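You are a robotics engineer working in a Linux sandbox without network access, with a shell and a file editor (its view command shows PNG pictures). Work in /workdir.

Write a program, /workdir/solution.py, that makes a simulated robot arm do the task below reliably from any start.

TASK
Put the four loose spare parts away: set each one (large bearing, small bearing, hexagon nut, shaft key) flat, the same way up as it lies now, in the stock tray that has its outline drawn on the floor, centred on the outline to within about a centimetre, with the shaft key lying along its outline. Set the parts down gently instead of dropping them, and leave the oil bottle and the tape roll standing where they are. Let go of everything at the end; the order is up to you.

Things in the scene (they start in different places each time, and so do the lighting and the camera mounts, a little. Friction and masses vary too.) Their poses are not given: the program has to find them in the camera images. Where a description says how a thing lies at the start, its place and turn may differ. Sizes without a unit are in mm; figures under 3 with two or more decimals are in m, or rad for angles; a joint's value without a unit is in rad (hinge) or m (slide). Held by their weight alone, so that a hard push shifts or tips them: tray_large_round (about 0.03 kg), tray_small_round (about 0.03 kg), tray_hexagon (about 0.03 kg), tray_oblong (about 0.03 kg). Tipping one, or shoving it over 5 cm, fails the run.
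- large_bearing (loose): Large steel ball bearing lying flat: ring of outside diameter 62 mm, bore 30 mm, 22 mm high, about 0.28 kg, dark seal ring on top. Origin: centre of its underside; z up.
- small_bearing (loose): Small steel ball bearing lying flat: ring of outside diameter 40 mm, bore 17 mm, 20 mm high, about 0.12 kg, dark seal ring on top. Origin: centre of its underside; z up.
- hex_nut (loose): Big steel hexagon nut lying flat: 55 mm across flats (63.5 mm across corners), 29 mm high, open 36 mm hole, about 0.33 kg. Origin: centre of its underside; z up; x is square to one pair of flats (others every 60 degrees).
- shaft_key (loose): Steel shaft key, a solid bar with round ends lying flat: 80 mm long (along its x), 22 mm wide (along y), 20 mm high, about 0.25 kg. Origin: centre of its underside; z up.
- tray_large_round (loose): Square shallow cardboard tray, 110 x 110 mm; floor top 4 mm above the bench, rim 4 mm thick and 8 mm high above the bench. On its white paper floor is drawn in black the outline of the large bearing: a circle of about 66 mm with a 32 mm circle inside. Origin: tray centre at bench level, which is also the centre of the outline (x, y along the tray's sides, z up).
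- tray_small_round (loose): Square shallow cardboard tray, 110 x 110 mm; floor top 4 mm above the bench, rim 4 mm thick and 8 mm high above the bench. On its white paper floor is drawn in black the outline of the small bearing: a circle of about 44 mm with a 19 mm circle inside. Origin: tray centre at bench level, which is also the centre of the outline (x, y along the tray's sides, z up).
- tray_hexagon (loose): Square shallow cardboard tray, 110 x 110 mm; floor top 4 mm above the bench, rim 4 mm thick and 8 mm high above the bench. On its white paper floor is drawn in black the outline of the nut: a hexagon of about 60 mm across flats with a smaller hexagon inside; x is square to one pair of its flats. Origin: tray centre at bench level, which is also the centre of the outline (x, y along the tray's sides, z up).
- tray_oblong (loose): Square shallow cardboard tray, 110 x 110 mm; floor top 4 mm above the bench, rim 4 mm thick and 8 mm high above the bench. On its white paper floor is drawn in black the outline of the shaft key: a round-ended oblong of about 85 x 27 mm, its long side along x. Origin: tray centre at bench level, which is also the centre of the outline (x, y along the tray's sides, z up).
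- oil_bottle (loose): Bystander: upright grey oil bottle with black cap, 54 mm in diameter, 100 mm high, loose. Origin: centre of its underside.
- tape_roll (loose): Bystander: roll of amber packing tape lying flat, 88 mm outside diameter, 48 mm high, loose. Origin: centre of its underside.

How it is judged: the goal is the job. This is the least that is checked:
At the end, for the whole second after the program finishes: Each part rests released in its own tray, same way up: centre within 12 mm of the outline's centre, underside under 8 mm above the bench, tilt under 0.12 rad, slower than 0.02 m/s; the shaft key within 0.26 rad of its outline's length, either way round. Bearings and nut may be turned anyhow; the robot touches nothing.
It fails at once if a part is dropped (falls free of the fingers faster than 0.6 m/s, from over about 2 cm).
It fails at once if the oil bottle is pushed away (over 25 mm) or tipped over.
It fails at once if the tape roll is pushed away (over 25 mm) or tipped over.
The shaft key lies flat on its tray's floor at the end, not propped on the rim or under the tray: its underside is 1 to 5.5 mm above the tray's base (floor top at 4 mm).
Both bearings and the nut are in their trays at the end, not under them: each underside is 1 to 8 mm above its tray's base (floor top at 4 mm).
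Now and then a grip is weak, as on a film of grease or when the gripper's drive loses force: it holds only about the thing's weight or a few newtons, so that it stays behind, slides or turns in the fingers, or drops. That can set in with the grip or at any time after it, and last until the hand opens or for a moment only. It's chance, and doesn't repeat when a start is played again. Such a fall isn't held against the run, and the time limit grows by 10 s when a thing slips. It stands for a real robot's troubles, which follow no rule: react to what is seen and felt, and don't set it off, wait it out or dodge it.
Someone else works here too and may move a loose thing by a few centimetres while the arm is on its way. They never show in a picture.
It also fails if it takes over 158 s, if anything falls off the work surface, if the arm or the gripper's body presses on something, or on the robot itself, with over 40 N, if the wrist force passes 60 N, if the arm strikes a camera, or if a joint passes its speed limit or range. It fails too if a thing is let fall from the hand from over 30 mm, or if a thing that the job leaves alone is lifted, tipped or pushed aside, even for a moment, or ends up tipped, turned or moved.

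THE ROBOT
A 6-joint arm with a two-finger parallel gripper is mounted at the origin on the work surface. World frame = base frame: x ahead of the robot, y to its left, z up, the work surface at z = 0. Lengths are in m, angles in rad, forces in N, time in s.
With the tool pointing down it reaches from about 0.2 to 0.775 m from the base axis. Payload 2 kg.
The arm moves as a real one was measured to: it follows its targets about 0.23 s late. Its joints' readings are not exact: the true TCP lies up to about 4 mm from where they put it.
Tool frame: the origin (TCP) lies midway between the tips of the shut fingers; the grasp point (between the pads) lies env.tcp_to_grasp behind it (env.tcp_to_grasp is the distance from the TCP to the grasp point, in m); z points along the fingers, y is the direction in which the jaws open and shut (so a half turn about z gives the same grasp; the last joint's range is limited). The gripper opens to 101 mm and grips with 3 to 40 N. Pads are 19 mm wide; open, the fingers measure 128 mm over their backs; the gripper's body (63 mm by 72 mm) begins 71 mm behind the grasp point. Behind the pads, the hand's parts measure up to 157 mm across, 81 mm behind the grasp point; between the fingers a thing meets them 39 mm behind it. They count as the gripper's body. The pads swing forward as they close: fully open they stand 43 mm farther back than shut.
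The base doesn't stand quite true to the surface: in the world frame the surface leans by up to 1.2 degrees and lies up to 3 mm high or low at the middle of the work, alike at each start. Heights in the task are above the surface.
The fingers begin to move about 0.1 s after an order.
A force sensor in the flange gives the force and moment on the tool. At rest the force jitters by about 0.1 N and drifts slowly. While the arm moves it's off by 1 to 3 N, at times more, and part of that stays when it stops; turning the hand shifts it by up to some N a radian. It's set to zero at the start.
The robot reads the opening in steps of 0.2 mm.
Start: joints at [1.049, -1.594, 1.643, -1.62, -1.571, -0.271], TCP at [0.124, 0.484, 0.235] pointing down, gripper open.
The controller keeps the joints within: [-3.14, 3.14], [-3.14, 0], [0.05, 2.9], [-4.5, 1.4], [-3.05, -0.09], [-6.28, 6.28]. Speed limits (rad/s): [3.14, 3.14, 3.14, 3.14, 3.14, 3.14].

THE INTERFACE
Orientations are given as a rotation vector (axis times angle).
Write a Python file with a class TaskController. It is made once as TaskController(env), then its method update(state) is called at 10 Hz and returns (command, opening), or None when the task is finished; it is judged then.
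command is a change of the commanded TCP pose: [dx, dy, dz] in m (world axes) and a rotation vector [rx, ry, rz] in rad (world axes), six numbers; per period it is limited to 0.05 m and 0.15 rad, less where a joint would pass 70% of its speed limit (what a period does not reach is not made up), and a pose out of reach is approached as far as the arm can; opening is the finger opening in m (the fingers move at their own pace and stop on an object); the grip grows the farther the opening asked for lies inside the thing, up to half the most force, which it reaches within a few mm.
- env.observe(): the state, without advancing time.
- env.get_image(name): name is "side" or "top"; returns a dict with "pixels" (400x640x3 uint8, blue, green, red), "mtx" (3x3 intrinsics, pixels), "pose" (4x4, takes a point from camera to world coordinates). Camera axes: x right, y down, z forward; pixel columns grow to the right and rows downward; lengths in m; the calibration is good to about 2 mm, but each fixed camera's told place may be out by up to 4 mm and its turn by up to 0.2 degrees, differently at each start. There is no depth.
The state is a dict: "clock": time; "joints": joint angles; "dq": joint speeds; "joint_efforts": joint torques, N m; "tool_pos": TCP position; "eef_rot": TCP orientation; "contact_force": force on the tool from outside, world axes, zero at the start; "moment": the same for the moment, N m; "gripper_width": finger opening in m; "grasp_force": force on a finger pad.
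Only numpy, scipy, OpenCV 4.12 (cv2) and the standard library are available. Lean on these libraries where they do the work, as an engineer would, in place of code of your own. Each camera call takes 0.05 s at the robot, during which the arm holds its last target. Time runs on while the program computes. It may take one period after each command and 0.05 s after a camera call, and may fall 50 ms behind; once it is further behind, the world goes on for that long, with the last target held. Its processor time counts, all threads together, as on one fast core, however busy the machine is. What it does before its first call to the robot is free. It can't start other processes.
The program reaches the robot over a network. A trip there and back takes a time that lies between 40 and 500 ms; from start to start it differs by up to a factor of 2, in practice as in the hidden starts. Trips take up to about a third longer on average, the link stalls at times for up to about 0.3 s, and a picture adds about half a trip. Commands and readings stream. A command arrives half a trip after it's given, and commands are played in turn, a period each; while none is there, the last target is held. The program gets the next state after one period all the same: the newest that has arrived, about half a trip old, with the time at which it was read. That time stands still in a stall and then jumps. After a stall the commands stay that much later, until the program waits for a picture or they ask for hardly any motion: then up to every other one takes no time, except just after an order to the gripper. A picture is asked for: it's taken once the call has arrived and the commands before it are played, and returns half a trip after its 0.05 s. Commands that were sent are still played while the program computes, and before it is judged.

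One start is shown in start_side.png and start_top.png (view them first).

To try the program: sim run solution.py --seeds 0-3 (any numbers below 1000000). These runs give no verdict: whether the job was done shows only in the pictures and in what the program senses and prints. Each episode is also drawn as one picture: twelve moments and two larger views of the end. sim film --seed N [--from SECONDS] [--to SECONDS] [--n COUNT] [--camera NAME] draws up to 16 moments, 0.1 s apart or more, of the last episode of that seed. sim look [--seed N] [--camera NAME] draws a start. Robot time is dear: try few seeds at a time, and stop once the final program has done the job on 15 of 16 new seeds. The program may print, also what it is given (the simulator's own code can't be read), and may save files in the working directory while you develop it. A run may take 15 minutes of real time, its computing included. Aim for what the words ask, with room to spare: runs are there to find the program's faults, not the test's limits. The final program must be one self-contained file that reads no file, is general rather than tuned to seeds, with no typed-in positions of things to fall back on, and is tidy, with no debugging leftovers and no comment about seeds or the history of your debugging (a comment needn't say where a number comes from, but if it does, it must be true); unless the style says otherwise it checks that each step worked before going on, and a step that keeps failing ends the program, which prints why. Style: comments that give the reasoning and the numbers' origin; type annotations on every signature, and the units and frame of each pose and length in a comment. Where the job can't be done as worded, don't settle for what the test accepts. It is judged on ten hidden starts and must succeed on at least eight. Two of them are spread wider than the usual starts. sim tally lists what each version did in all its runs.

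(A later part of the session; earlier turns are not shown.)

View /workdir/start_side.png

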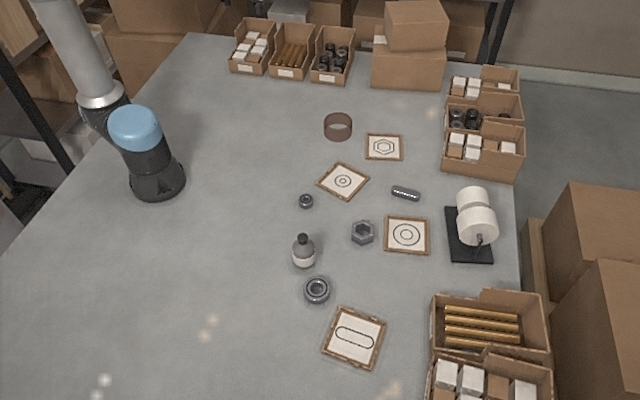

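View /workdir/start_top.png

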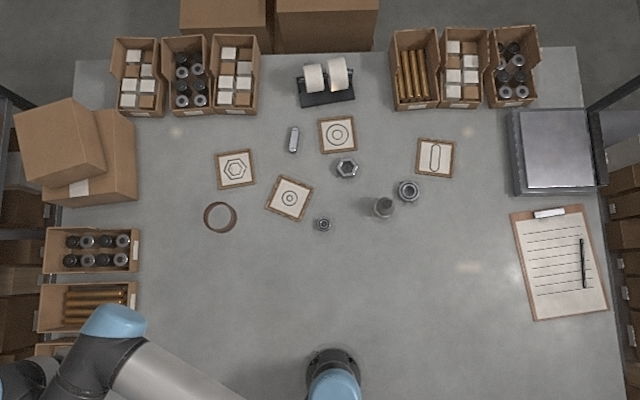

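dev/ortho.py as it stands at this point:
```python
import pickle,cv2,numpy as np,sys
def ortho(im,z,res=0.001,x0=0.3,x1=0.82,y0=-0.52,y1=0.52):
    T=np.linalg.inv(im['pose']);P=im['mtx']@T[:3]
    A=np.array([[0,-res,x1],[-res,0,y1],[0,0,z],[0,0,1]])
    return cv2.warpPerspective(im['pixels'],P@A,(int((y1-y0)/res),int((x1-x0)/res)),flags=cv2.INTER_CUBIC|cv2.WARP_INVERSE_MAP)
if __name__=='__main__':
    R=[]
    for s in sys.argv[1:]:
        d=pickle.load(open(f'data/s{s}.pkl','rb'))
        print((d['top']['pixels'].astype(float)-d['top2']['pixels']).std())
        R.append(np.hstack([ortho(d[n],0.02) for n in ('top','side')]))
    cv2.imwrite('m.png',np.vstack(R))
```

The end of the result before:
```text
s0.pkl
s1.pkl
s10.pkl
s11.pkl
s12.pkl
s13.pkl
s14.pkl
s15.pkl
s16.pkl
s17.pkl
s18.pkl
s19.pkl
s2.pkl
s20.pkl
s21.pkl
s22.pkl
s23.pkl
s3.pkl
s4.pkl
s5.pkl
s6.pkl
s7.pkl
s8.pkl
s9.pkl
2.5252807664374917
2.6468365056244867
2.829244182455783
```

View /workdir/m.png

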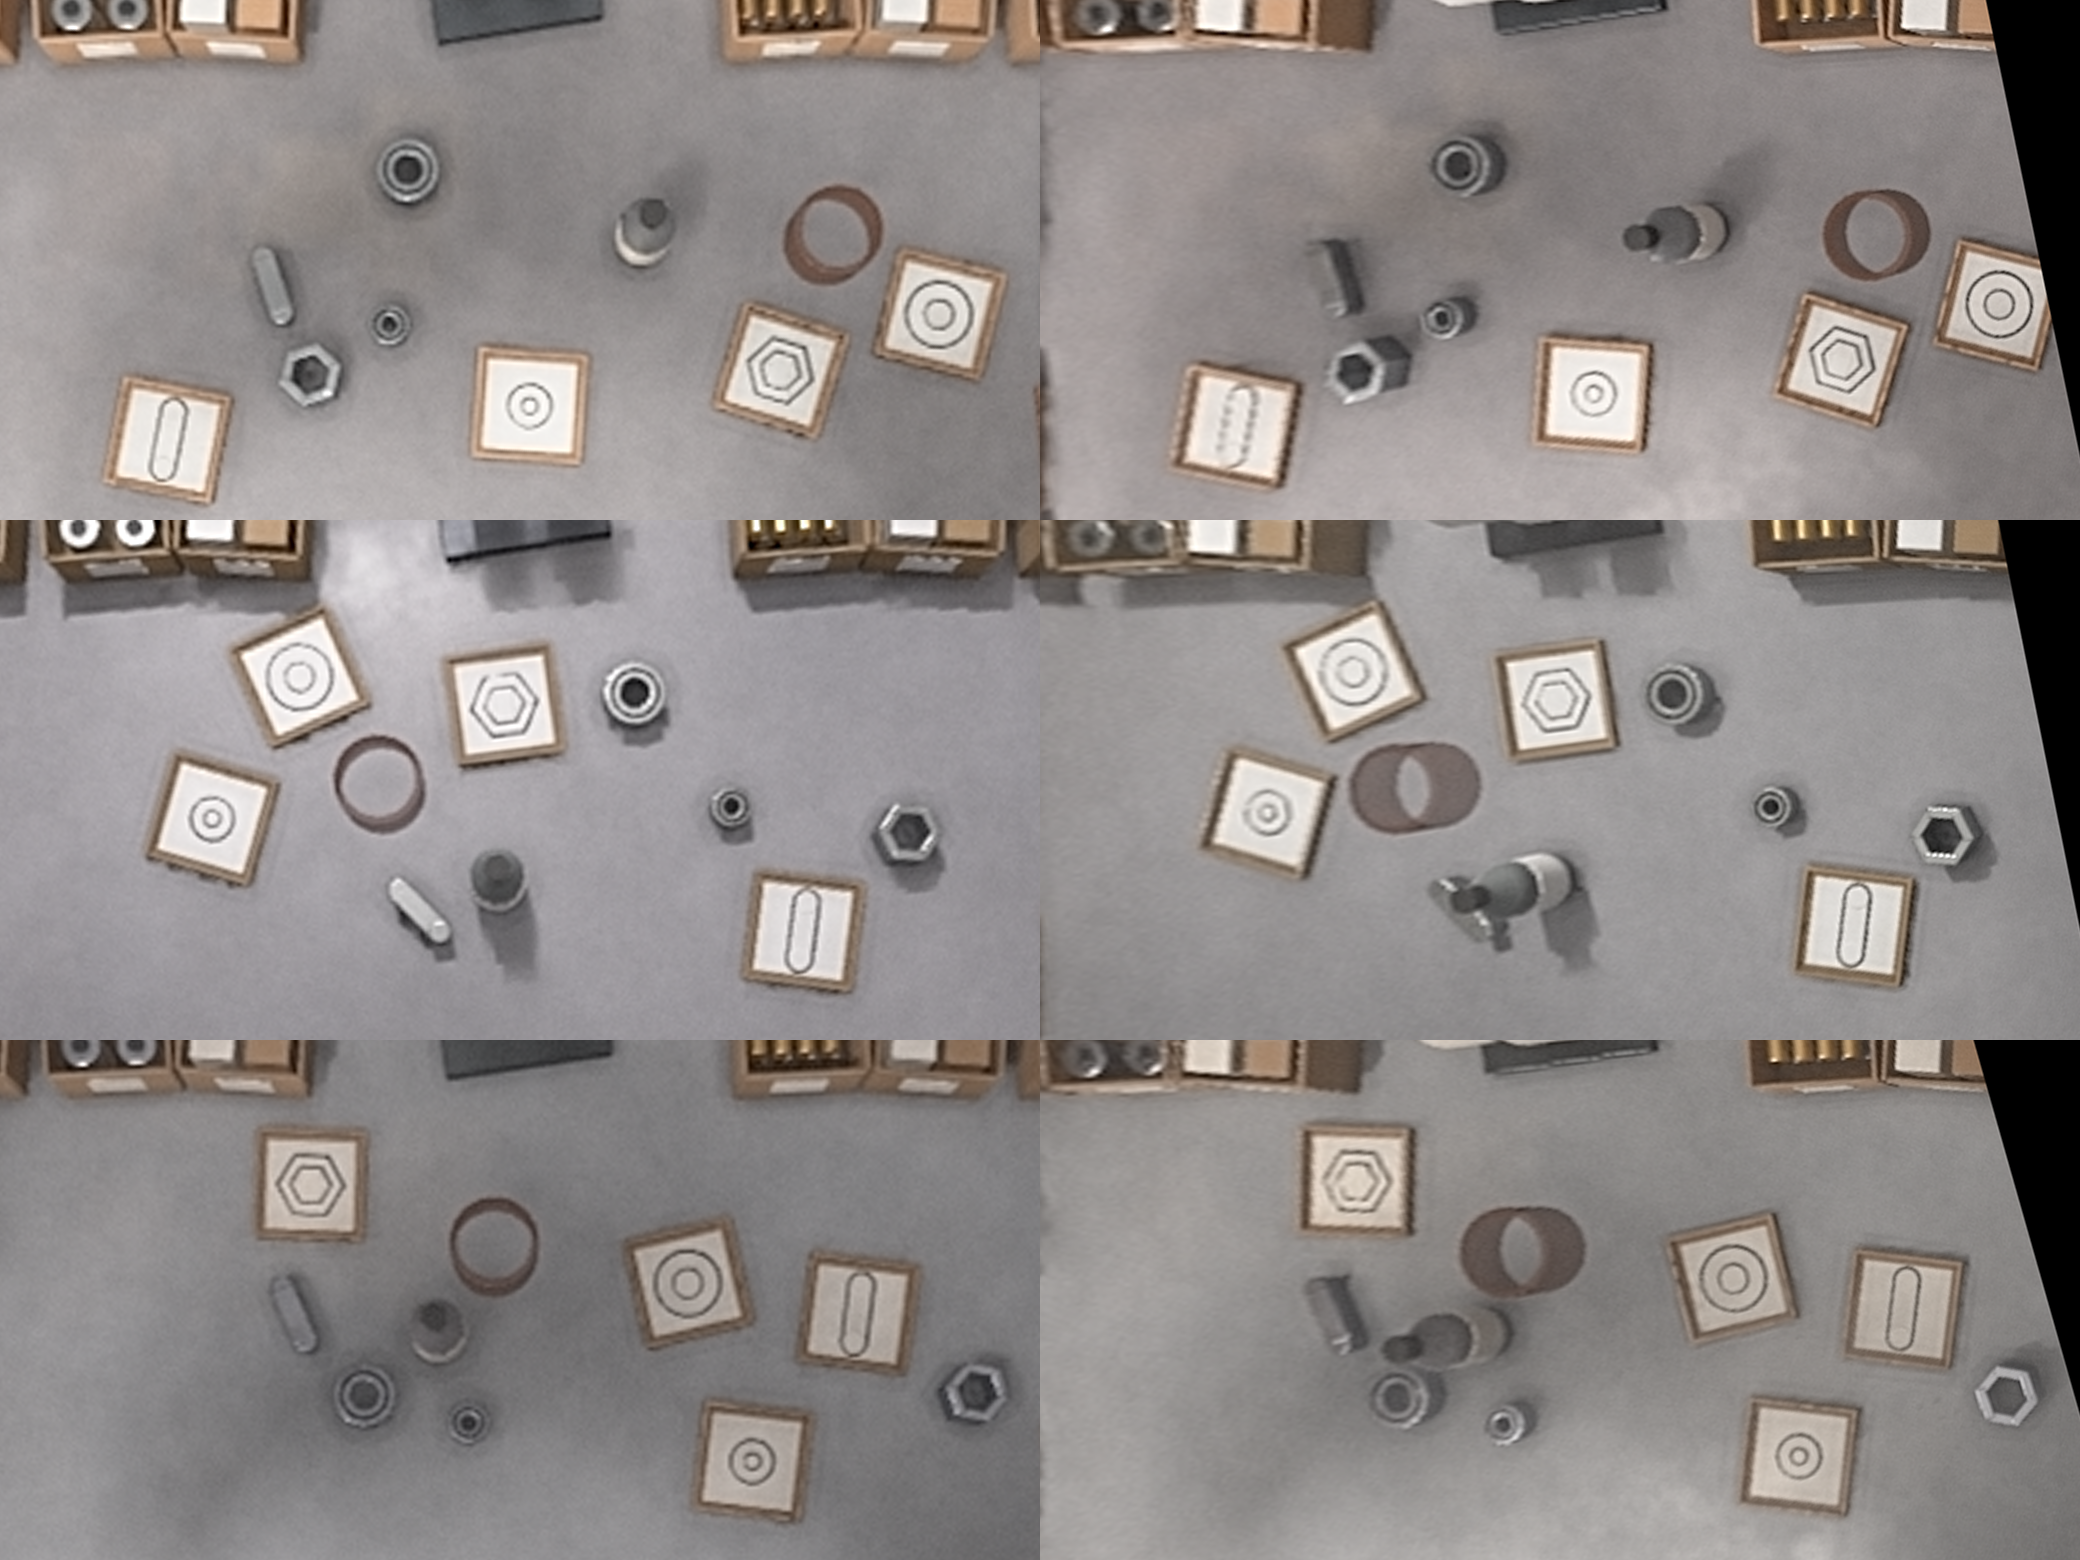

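```bash
cd /workdir; cat > dev/o2.py <<'E'
from ortho import *
for k,n in enumerate((range(0,12),range(12,24))):
    I=[ortho(pickle.load(open(f'data/s{s}.pkl','rb'))['top'],0.02,0.0018,0.2,0.9,-0.6,0.6) for s in n]
    cv2.imwrite(f'm{k}.png',np.vstack([np.hstack(I[i:i+3]) for i in range(0,12,3)]))
E
python3 dev/o2.py
```

View /workdir/m1.png

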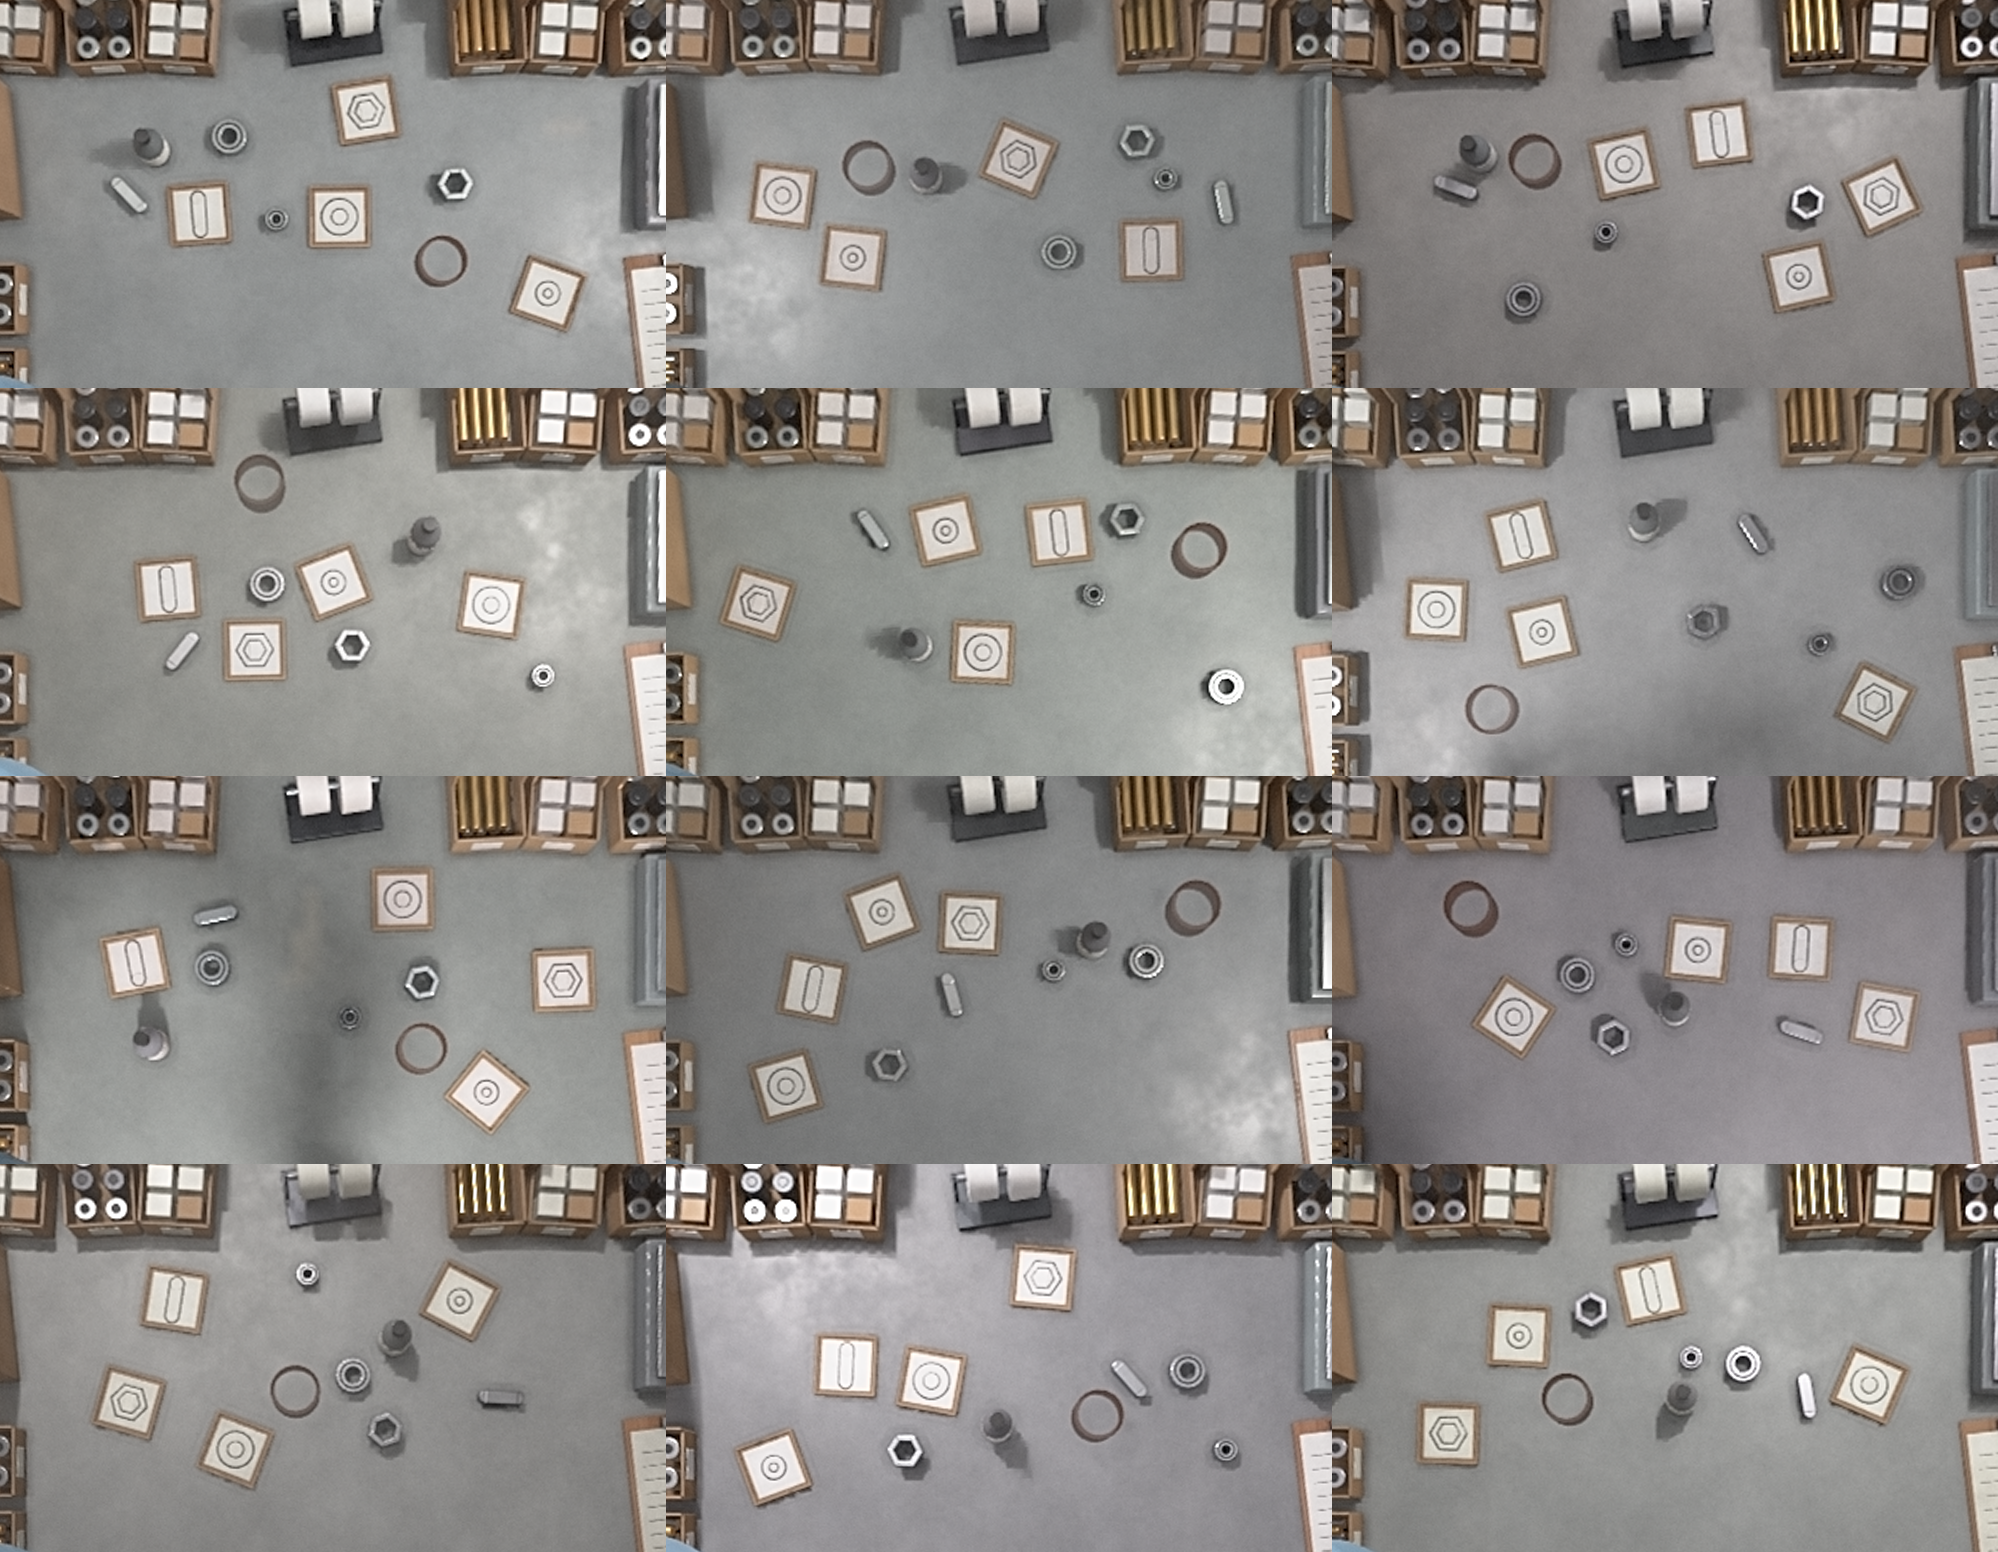

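```bash
cd /workdir; cat > dev/probe.py <<'E'
import pickle, numpy as np
from scipy.spatial.transform import Rotation as R
def down(yaw): return R.from_euler('z',yaw)*R.from_euler('x',np.pi)
class TaskController:
    def __init__(s, env):
        s.env=env; s.g=s.run(); s.log=[]; s.imgs=[]; s.w=0.1; s.p=None
    def update(s, st):
        s.st=st
        if s.p is None: s.p=st['tool_pos'].copy(); s.r=R.from_rotvec(st['eef_rot'])
        try: c=next(s.g)
        except StopIteration:
            pickle.dump((s.log,s.imgs),open('/workdir/data/probe.pkl','wb')); return None
        s.p=s.p+c[:3]; s.r=R.from_rotvec(c[3:])*s.r
        s.log.append(dict(st,cmd=s.p.copy(),w=s.w))
        return c,s.w
    def wait(s,n):
        for _ in range(n): yield np.zeros(6)
    def move(s,p,yaw,v=0.25):
        d=np.r_[np.array(p)-s.p,(down(yaw)*s.r.inv()).as_rotvec()]
        n=int(max(np.linalg.norm(d[:3])/v*10,np.linalg.norm(d[3:])/0.08,5))+1
        for f in np.diff((1-np.cos(np.linspace(0,np.pi,n+1)))/2): yield d*f
        yield from s.wait(6)
        print('err',(s.st['tool_pos']-s.p).round(4),s.st['contact_force'].round(2))
    def pic(s):
        s.imgs.append((s.st,{n:s.env.get_image(n) for n in('top','side')}))
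    def touch(s,x,y,yaw,z0):
        yield from s.move([x,y,z0],yaw,0.12)
        f0=s.st['contact_force'][2]
        for i in range(80):
            yield np.array([0,0,-0.0005,0,0,0])
            if s.st['contact_force'][2]-f0>3: break
        print('touch',s.st['clock'],s.st['tool_pos'].round(4),s.st['gripper_width'],s.st['contact_force'][2]-f0)
        yield np.array([0,0,0.004,0,0,0])
    def run(s):
        yield from s.move([0.4,0.3,0.2],0.5)
        s.w=0
        yield from s.touch(0.36,0.3,0.5,0.015)
        for w,z in((0.03,0),(0.06,-0.005),(0.08,-0.006)):
            s.w=w; yield from s.wait(10)
            yield from s.touch(0.36,0.3,0.5,s.p[2]+z+0.002)
        yield from s.move([0.36,0.3,0.15],0.5); s.w=0
        for x,y in((0.66,0.25),(0.66,-0.2),(0.38,-0.35)):
            yield from s.move([x,y,0.15],0.)
            yield from s.touch(x,y,0,0.015)
            yield from s.move([x,y,0.05],0.); s.pic()
            yield from s.move([x,y,0.15],0.)
        yield from s.move([0.55,-0.25,0.45],np.pi/2+0.2)
        for w in (0,0.045,0.08,0.101):
            s.w=w; yield from s.wait(12); s.pic()
        yield from s.move([0.55,-0.25,0.45],0.2); s.pic()
E
sim run dev/probe.py --seeds 0
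cat > dev/p2.py <<'E'
import pickle,numpy as np,cv2
L,I=pickle.load(open('data/probe.pkl','rb'))
for l in L[:125]: print('%.2f'%l['clock'],(l['cmd']*1e3).round(1),(l['tool_pos']*1e3).round(1),l['contact_force'].round(1),l['w'],l['gripper_width'],round(l['grasp_force'],1))
T=[i[1][n]['pixels'] for n in('top','side') for i in I[:3]]+[i[1]['side']['pixels'] for i in I[3:]]+[I[5][1]['top']['pixels']]
cv2.imwrite('m.png',np.vstack([np.hstack(T[i:i+3]) for i in range(0,12,3)]))
E
python3 dev/p2.py
```

View /workdir/m.png

```text
seed 0: ran (66.08 s)
  peaks (forces smoothed over 0.04 s; joint_speed as a share of its limit): {'wrist_N': 41.93, 'joint_speed': 0.38}
  printed:
    err [-0.0007  0.0005  0.0001] [ 3.52 -1.49 -0.53]
    err [0.0001 0.     0.0004] [ 2.86 -1.85  0.27]
    touch 7.0167 [0.3601 0.3001 0.0027] 0.0 5.182728655456135
    err [-0.  0. -0.] [ 2.75 -2.11 -0.49]
    touch 10.925 [0.36   0.3    0.0005] 0.03003 3.0906628243905487
    err [0.     0.     0.0001] [ 3.06 -2.32  0.3 ]
    touch 16.025 [ 0.3601  0.3001 -0.0122] 0.06006 14.80485327560123
    err [-0.      0.      0.0001] [ 3.21 -2.04  0.24]
    touch 20.225 [ 0.36   0.3   -0.022] 0.08008 5.1192374157783025
    err [ 0.0002  0.0001 -0.0016] [ 3.1  -2.06 -0.74]
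    err [-0.0009  0.0002 -0.    ] [ 3.32 -3.67 -0.11]
    err [-0.      0.      0.0023] [ 3.12 -3.65  0.39]
    touch 29.225 [ 0.66    0.25   -0.0016] 0.0 4.795043166458247
    err [ 0.0001  0.     -0.0022] [ 3.63 -4.55 -0.17]
    err [ 0.0001  0.0001 -0.001 ] [ 4.22 -4.23 -0.93]
    err [0.     0.0006 0.    ] [ 4.02 -3.7   0.08]
    err [-0.      0.      0.0005] [ 3.49 -3.91  0.16]
    touch 38.2083 [ 0.6601 -0.2     0.0092] 0.0 4.311370488297978
    err [ 0.      0.     -0.0004] [ 3.47 -3.95 -0.67]
    err [ 0.0001 -0.     -0.001 ] [ 3.95 -4.03 -0.55]
    err [0.0008 0.0004 0.    ] [ 4.56 -4.1  -0.07]
    err [-0.      0.      0.0007] [ 4.27 -4.27 -0.12]
    touch 48.475 [ 3.800e-01 -3.501e-01 -1.000e-04] 0.0 11.470181873088821
    err [ 0.     -0.     -0.0008] [ 3.36 -4.57 -0.03]
    err [ 0.0001 -0.0001 -0.0022] [ 4.69 -3.92 -0.26]
    err [-0.0001 -0.0001 -0.0003] [-2.48  0.18 -0.33]
    err [-0.  0.  0.] [ 3.09 -2.78 -0.41]
seed 0 drawn, picture: /workdir/pics/film_48_0.png
1 run
0.00 [127.5 482.  234.5] [124.1 484.3 235. ] [0. 0. 0.] 0.1 0.10087 0.0
0.03 [137.7 475.2 233.2] [124.1 484.4 235. ] [ 0.1 -0.1  0.1] 0.1 0.10087 0.0
0.12 [154.2 464.2 231.2] [124.1 484.3 235. ] [ 0.1 -0.1  0.1] 0.1 0.10087 0.0
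0.23 [176.  449.6 228.4] [124.5 484.1 234.9] [-0.4  0.1 -0.4] 0.1 0.10010000000000001 0.0
0.32 [202.2 432.2 225.1] [126.7 482.7 234.7] [-1.1  0.3  0.7] 0.1 0.09994600000000001 0.0
0.42 [231.3 412.7 221.4] [133.  478.5 233.9] [-1.9  0.5 -0.1] 0.1 0.09994600000000001 0.0
0.53 [262.  392.2 217.5] [145.9 470.2 232.3] [-0.9  0.8 -1.6] 0.1 0.09994600000000001 0.0
0.62 [292.7 371.7 213.6] [163.4 459.  230.2] [-1.7  1.  -0.6] 0.1 0.09994600000000001 0.0
0.72 [321.9 352.2 209.9] [183.6 446.1 227.7] [-1.2 -0.3 -0.4] 0.1 0.09994600000000001 0.0
0.82 [348.1 334.7 206.6] [211.7 428.  224.2] [-1.  -0.5  0.3] 0.1 0.09994600000000001 0.0
0.93 [369.9 320.1 203.8] [240.1 409.5 220.5] [ 0.7 -0.6 -1.7] 0.1 0.09994600000000001 0.0
1.02 [386.3 309.1 201.7] [269.6 390.1 216.8] [ 4.1  0.9 -0.1] 0.1 0.09994600000000001 0.0
1.12 [396.5 302.3 200.4] [298.6 370.8 213.1] [ 1.7  0.2 -0. ] 0.1 0.09994600000000001 0.0
1.22 [400. 300. 200.] [323.5 353.9 209.9] [ 3.8 -0.5 -1.4] 0.1 0.09994600000000001 0.0
1.32 [400. 300. 200.] [349.7 336.  206.6] [ 1.4 -1.4 -0.4] 0.1 0.09994600000000001 0.0
1.43 [400. 300. 200.] [369.2 322.3 204. ] [ 3.2 -2.  -1.7] 0.1 0.09994600000000001 0.0
1.52 [400. 300. 200.] [383.5 312.1 202.1] [ 2.4 -1.4  0.4] 0.1 0.09994600000000001 0.0
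1.62 [400. 300. 200.] [392.2 305.8 201.1] [ 3.3 -1.3  0.8] 0.1 0.09994600000000001 0.0
1.73 [400. 300. 200.] [396.5 302.6 200.4] [ 3.  -1.3 -0.7] 0.1 0.09994600000000001 0.0
1.82 [400. 300. 200.] [398.5 301.1 200.2] [ 3.1 -1.8  0.1] 0.1 0.09994600000000001 0.0
1.93 [399.6 300.  198.2] [399.3 300.5 200.1] [ 3.5 -1.5 -0.5] 0 0.09994600000000001 0.0
2.02 [398.5 300.  193. ] [399.7 300.2 200. ] [ 2.8 -1.1 -0.6] 0 0.09994600000000001 0.0
2.12 [396.6 300.  184.4] [399.9 300.1 200. ] [ 2.5 -1.4 -0.8] 0 0.09994600000000001 0.0
2.23 [394.1 300.  172.9] [399.9 300.1 199.9] [ 2.4 -1.1 -0.4] 0 0.098098 0.0
2.33 [391.1 300.  158.9] [399.7 300.1 198.7] [ 2.8 -1.5  0. ] 0 0.09009 0.0
2.42 [387.7 300.  142.9] [399.1 300.1 195.4] [ 2.8 -1.8  0.1] 0 0.078694 0.0
2.52 [383.9 300.  125.5] [398.  300.1 190.1] [ 2.8 -2.3  0.4] 0 0.06545 0.0
2.62 [380.  300.  107.5] [396.2 300.1 181.6] [ 3.1 -1.9  0.4] 0 0.048818 0.0
2.73 [376.1 300.   89.5] [393.7 300.2 169.2] [ 3.5 -1.4 -1. ] 0 0.033572 0.0
2.83 [372.3 300.   72.1] [390.8 300.2 155.3] [ 2.8 -1.6  0.8] 0 0.020944 0.0
2.92 [368.9 300.   56.1] [387.6 300.3 139.7] [ 4.4 -2.2 -0.1] 0 0.008162 0.0
3.02 [365.9 300.   42.1] [384.  300.3 122.7] [ 3.1 -3.2  1.7] 0 0.0 0.0
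3.12 [363.4 300.   30.6] [380.6 300.3 106.7] [ 3.6 -1.9 -0.3] 0 -0.0 0.0
3.23 [361.5 300.   22. ] [376.5 300.3  87.8] [ 2.9 -3.3  0.9] 0 -0.0 0.0
3.33 [360.4 300.   16.8] [372.9 300.3  71.2] [ 4.  -3.1 -0.3] 0 -0.0 0.0
3.42 [360. 300.  15.] [369.5 300.3  56. ] [ 2.4 -2.2  0.4] 0 -0.0 0.0
3.52 [360. 300.  15.] [366.5 300.2  42.7] [ 3.7 -1.8 -0.9] 0 -0.0 0.0
3.62 [360. 300.  15.] [364.  300.1  32. ] [ 2.5 -2.5 -1.2] 0 -0.0 0.0
3.73 [360. 300.  15.] [362.1 300.1  24.2] [ 2.1 -2.2 -0.3] 0 -0.0 0.0
3.83 [360. 300.  15.] [361.  300.   19.4] [ 3.3 -2.3  0.1] 0 -0.0 0.0
3.92 [360. 300.  15.] [360.4 300.   17. ] [ 2.5 -1.7 -0.2] 0 -0.0 0.0
4.03 [360. 300.  15.] [360.2 300.   15.9] [ 2.7 -1.3  0.3] 0 -0.0 0.0
4.12 [360.  300.   14.5] [360.1 300.   15.4] [ 2.9 -1.9  0.3] 0 -0.0 0.0
4.22 [360. 300.  14.] [360.  300.   15.2] [ 3.1 -1.8  0.3] 0 -0.0 0.0
4.32 [360.  300.   13.5] [360.  300.   15.1] [ 3.1 -1.3  0.1] 0 -0.0 0.0
4.42 [360. 300.  13.] [360. 300.  15.] [ 2.9 -1.6  0.1] 0 -0.0 0.0
4.53 [360.  300.   12.5] [360.  300.   14.7] [ 3.  -1.5  0.3] 0 -0.0 0.0
4.62 [360. 300.  12.] [360.  300.   14.4] [ 2.8 -2.1  0.2] 0 -0.0 0.0
4.72 [360.  300.   11.5] [360.  300.   13.9] [ 3.  -1.7  0.2] 0 -0.0 0.0
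4.83 [360. 300.  11.] [360.  300.   13.4] [ 2.7 -1.8 -0.1] 0 -0.0 0.0
4.92 [360.  300.   10.5] [360. 300.  13.] [ 3.1 -1.7  0.3] 0 -0.0 0.0
5.02 [360. 300.  10.] [360.  300.   12.5] [ 2.6 -2.1 -0. ] 0 -0.0 0.0
5.12 [360.  300.    9.5] [360. 300.  12.] [ 2.1 -2.1 -0.1] 0 -0.0 0.0
5.22 [360. 300.   9.] [360.  300.   11.5] [ 2.8 -2.2  0.4] 0 -0.0 0.0
5.33 [360.  300.    8.5] [360. 300.  11.] [ 2.9 -2.  -0.2] 0 -0.0 0.0
5.42 [360. 300.   8.] [360.  300.   10.5] [ 2.7 -2.2  0.2] 0 -0.0 0.0
5.53 [360.  300.    7.5] [360. 300.  10.] [ 2.9 -2.5  0.3] 0 -0.0 0.0
5.62 [360. 300.   7.] [360.  300.    9.5] [ 2.5 -1.9  0.5] 0 -0.0 0.0
5.72 [360.  300.    6.5] [360. 300.   9.] [ 3.2 -2.4  0.4] 0 -0.0 0.0
5.83 [360. 300.   6.] [360.  300.    8.5] [ 2.9 -2.1  0. ] 0 -0.0 0.0
5.92 [360.  300.    5.5] [360. 300.   8.] [ 3.3 -2.   0.4] 0 -0.0 0.0
6.03 [360. 300.   5.] [360.  300.    7.5] [ 3.  -1.7  0.3] 0 -0.0 0.0
6.12 [360.  300.    4.5] [360. 300.   7.] [ 2.9 -1.6 -0.1] 0 -0.0 0.0
6.22 [360. 300.   4.] [360.  300.    6.4] [ 2.9 -2.2 -0.2] 0 -0.0 0.0
6.33 [360.  300.    3.5] [360. 300.   6.] [ 2.9 -2.1  0.3] 0 -0.0 0.0
6.42 [360. 300.   3.] [360.  300.    5.5] [ 2.8 -1.9 -0.2] 0 -0.0 0.0
6.53 [360.  300.    2.5] [360. 300.   5.] [ 2.8 -2.1  0. ] 0 -0.0 0.0
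6.62 [360. 300.   2.] [360.  300.    4.5] [ 2.8 -1.5  0.3] 0 -0.0 0.0
6.72 [360.  300.    1.5] [360. 300.   4.] [ 3.3 -1.7  0.4] 0 -0.0 0.0
6.83 [360. 300.   1.] [360.  300.    3.5] [ 2.9 -1.6  0.4] 0 -0.0 0.1
6.92 [360.  300.    0.5] [360.  300.1   3. ] [ 2.1 -1.4  2.4] 0 0.0 1.1
7.02 [360.  300.    4.5] [360.1 300.1   2.7] [ 1.1 -2.4  5.5] 0 0.0 2.7
7.12 [360.  300.    4.5] [360.3 300.1   2.3] [-0.7 -3.4 10.7] 0.03 0.0 5.1
7.22 [360.  300.    4.5] [360.3 300.1   2. ] [-2.2 -3.9 15.2] 0.03 0.0 7.5
7.33 [360.  300.    4.5] [360.3 300.1   2. ] [-1.1 -3.7 12.5] 0.03 0.0 6.2
7.42 [360.  300.    4.5] [360.1 300.1   2.8] [ 1.6 -0.7  2. ] 0.03 0.002002 1.1
7.53 [360.  300.    4.5] [360.  300.1   3.6] [ 3.4 -1.8 -0.2] 0.03 0.015554 0.0
7.62 [360.  300.    4.5] [360.  300.    4.1] [ 3.3 -1.6 -0.1] 0.03 0.027258 0.0
7.72 [360.  300.    4.5] [360.  300.    4.3] [ 3.2 -1.6 -0.5] 0.03 0.03003 0.0
7.83 [360.  300.    4.5] [360.  300.    4.4] [ 3.4 -1.5 -0.6] 0.03 0.03003 0.0
7.92 [360.  300.    4.5] [360.  300.    4.5] [ 3.5 -1.4 -0.3] 0.03 0.03003 0.0
8.03 [360.  300.    4.5] [360.  300.    4.5] [ 3.6 -1.8 -0.4] 0.03 0.03003 0.0
8.12 [360.  300.    4.6] [360.  300.    4.5] [ 3.5 -1.5 -0.5] 0.03 0.03003 0.0
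8.22 [360. 300.   5.] [360.  300.    4.5] [ 3.6 -1.7 -0.3] 0.03 0.03003 0.0
8.32 [360.  300.    5.5] [360.  300.    4.5] [ 3.5 -1.9 -0.5] 0.03 0.03003 0.0
8.43 [360. 300.   6.] [360.  300.    4.5] [ 3.6 -1.6 -0.5] 0.03 0.03003 0.0
8.53 [360.  300.    6.4] [360.  300.    4.6] [ 3.3 -1.5 -0.4] 0.03 0.03003 0.0
8.62 [360.  300.    6.5] [360.  300.    4.8] [ 3.5 -2.  -0.6] 0.03 0.03003 0.0
8.72 [360.  300.    6.5] [360.  300.    5.2] [ 3.5 -1.7 -0.3] 0.03 0.03003 0.0
8.82 [360.  300.    6.5] [360.  300.    5.6] [ 3.1 -1.6 -0.7] 0.03 0.03003 0.0
8.93 [360.  300.    6.5] [360. 300.   6.] [ 3.  -1.8 -0.1] 0.03 0.03003 0.0
9.03 [360.  300.    6.5] [360.  300.    6.2] [ 2.8 -2.1 -0.2] 0.03 0.03003 0.0
9.12 [360.  300.    6.5] [360.  300.    6.4] [ 2.7 -1.9 -0.1] 0.03 0.03003 0.0
9.22 [360.  300.    6.5] [360.  300.    6.5] [ 2.6 -2.3 -0.5] 0.03 0.03003 0.0
9.32 [360. 300.   6.] [360.  300.    6.5] [ 2.8 -2.1 -0.5] 0.03 0.03003 0.0
9.43 [360.  300.    5.5] [360.  300.    6.5] [ 2.8 -2.1 -0.2] 0.03 0.03003 0.0
9.53 [360. 300.   5.] [360.  300.    6.5] [ 2.9 -2.1 -0.4] 0.03 0.03003 0.0
9.62 [360.  300.    4.5] [360.  300.    6.5] [ 3. -2.  0.] 0.03 0.03003 0.0
9.72 [360. 300.   4.] [360.  300.    6.2] [ 2.6 -2.3 -0.5] 0.03 0.03003 0.0
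9.82 [360.  300.    3.5] [360.  300.    5.9] [ 3.  -2.3 -0.3] 0.03 0.03003 0.0
9.93 [360. 300.   3.] [360.  300.    5.5] [ 3.2 -2.3  0.1] 0.03 0.03003 0.0
10.03 [360.  300.    2.5] [360. 300.   5.] [ 2.6 -2.1 -0.6] 0.03 0.03003 0.0
10.12 [360. 300.   2.] [360.  300.    4.5] [ 3.  -1.6 -0. ] 0.03 0.03003 0.0
10.22 [360.  300.    1.5] [360. 300.   4.] [ 2.7 -1.8  0.2] 0.03 0.03003 0.0
10.32 [360. 300.   1.] [360.  300.    3.5] [ 3.  -2.   0.5] 0.03 0.03003 0.0
10.43 [360.  300.    0.5] [360. 300.   3.] [ 3.3 -2.   0.3] 0.03 0.03003 0.0
10.52 [360. 300.  -0.] [360.  300.    2.6] [ 2.9 -1.7  0. ] 0.03 0.03003 0.0
10.62 [360.  300.   -0.5] [360. 300.   2.] [ 3.  -2.   0.5] 0.03 0.03003 0.0
10.72 [360. 300.  -1.] [360.  300.    1.5] [ 2.9 -2.2  0.4] 0.03 0.03003 0.0
10.82 [360.  300.   -1.5] [360.  300.    1.1] [ 2.7 -2.1  0.4] 0.03 0.03003 0.0
10.93 [360.  300.    2.5] [360.  300.    0.5] [ 2.2 -2.2  2.6] 0.03 0.03003 1.3
11.02 [360.  300.    2.5] [3.601e+02 3.000e+02 3.000e-01] [-1.  -3.9 10.9] 0.06 0.03003 5.5
11.12 [360.  300.    2.5] [360.2 300.    0. ] [-5.1 -6.1 20.3] 0.06 0.03003 10.2
11.22 [360.  300.    2.5] [3.602e+02 3.000e+02 1.000e-01] [-4.7 -5.6 18.1] 0.06 0.030184 9.2
11.32 [360.  300.    2.5] [360.1 300.1   0.7] [ 2.  -2.2 -0.4] 0.06 0.032032 0.0
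11.43 [360.  300.    2.5] [360.  300.    1.5] [ 2.8 -2.3 -0.5] 0.06 0.044506000000000004 0.0
11.53 [360.  300.    2.5] [360.  300.    2.1] [ 2.6 -2.  -0.3] 0.06 0.057288 0.0
11.62 [360.  300.    2.5] [360.  300.    2.3] [ 2.6 -1.8 -0. ] 0.06 0.06006 0.0
11.72 [360.  300.    2.5] [360.  300.    2.4] [ 2.7 -1.8 -0.4] 0.06 0.06006 0.0
11.82 [360.  300.    2.5] [360.  300.    2.5] [ 3.2 -1.8 -0.1] 0.06 0.06006 0.0
11.93 [360.  300.    2.5] [360.  300.    2.5] [ 2.7 -1.9 -0.3] 0.06 0.06006 0.0
12.03 [360.  300.    2.3] [360.  300.    2.5] [ 2.9 -2.  -0.6] 0.06 0.06006 0.0
12.12 [360.  300.    1.7] [360.  300.    2.5] [ 3.1 -2.  -0.3] 0.06 0.06006 0.0
12.22 [360. 300.   1.] [360.  300.    2.5] [ 2.7 -1.4 -0.4] 0.06 0.06006 0.0
12.32 [3.6e+02 3.0e+02 2.0e-01] [360.  300.    2.5] [ 2.9 -1.7 -0.5] 0.06 0.06006 0.0
```

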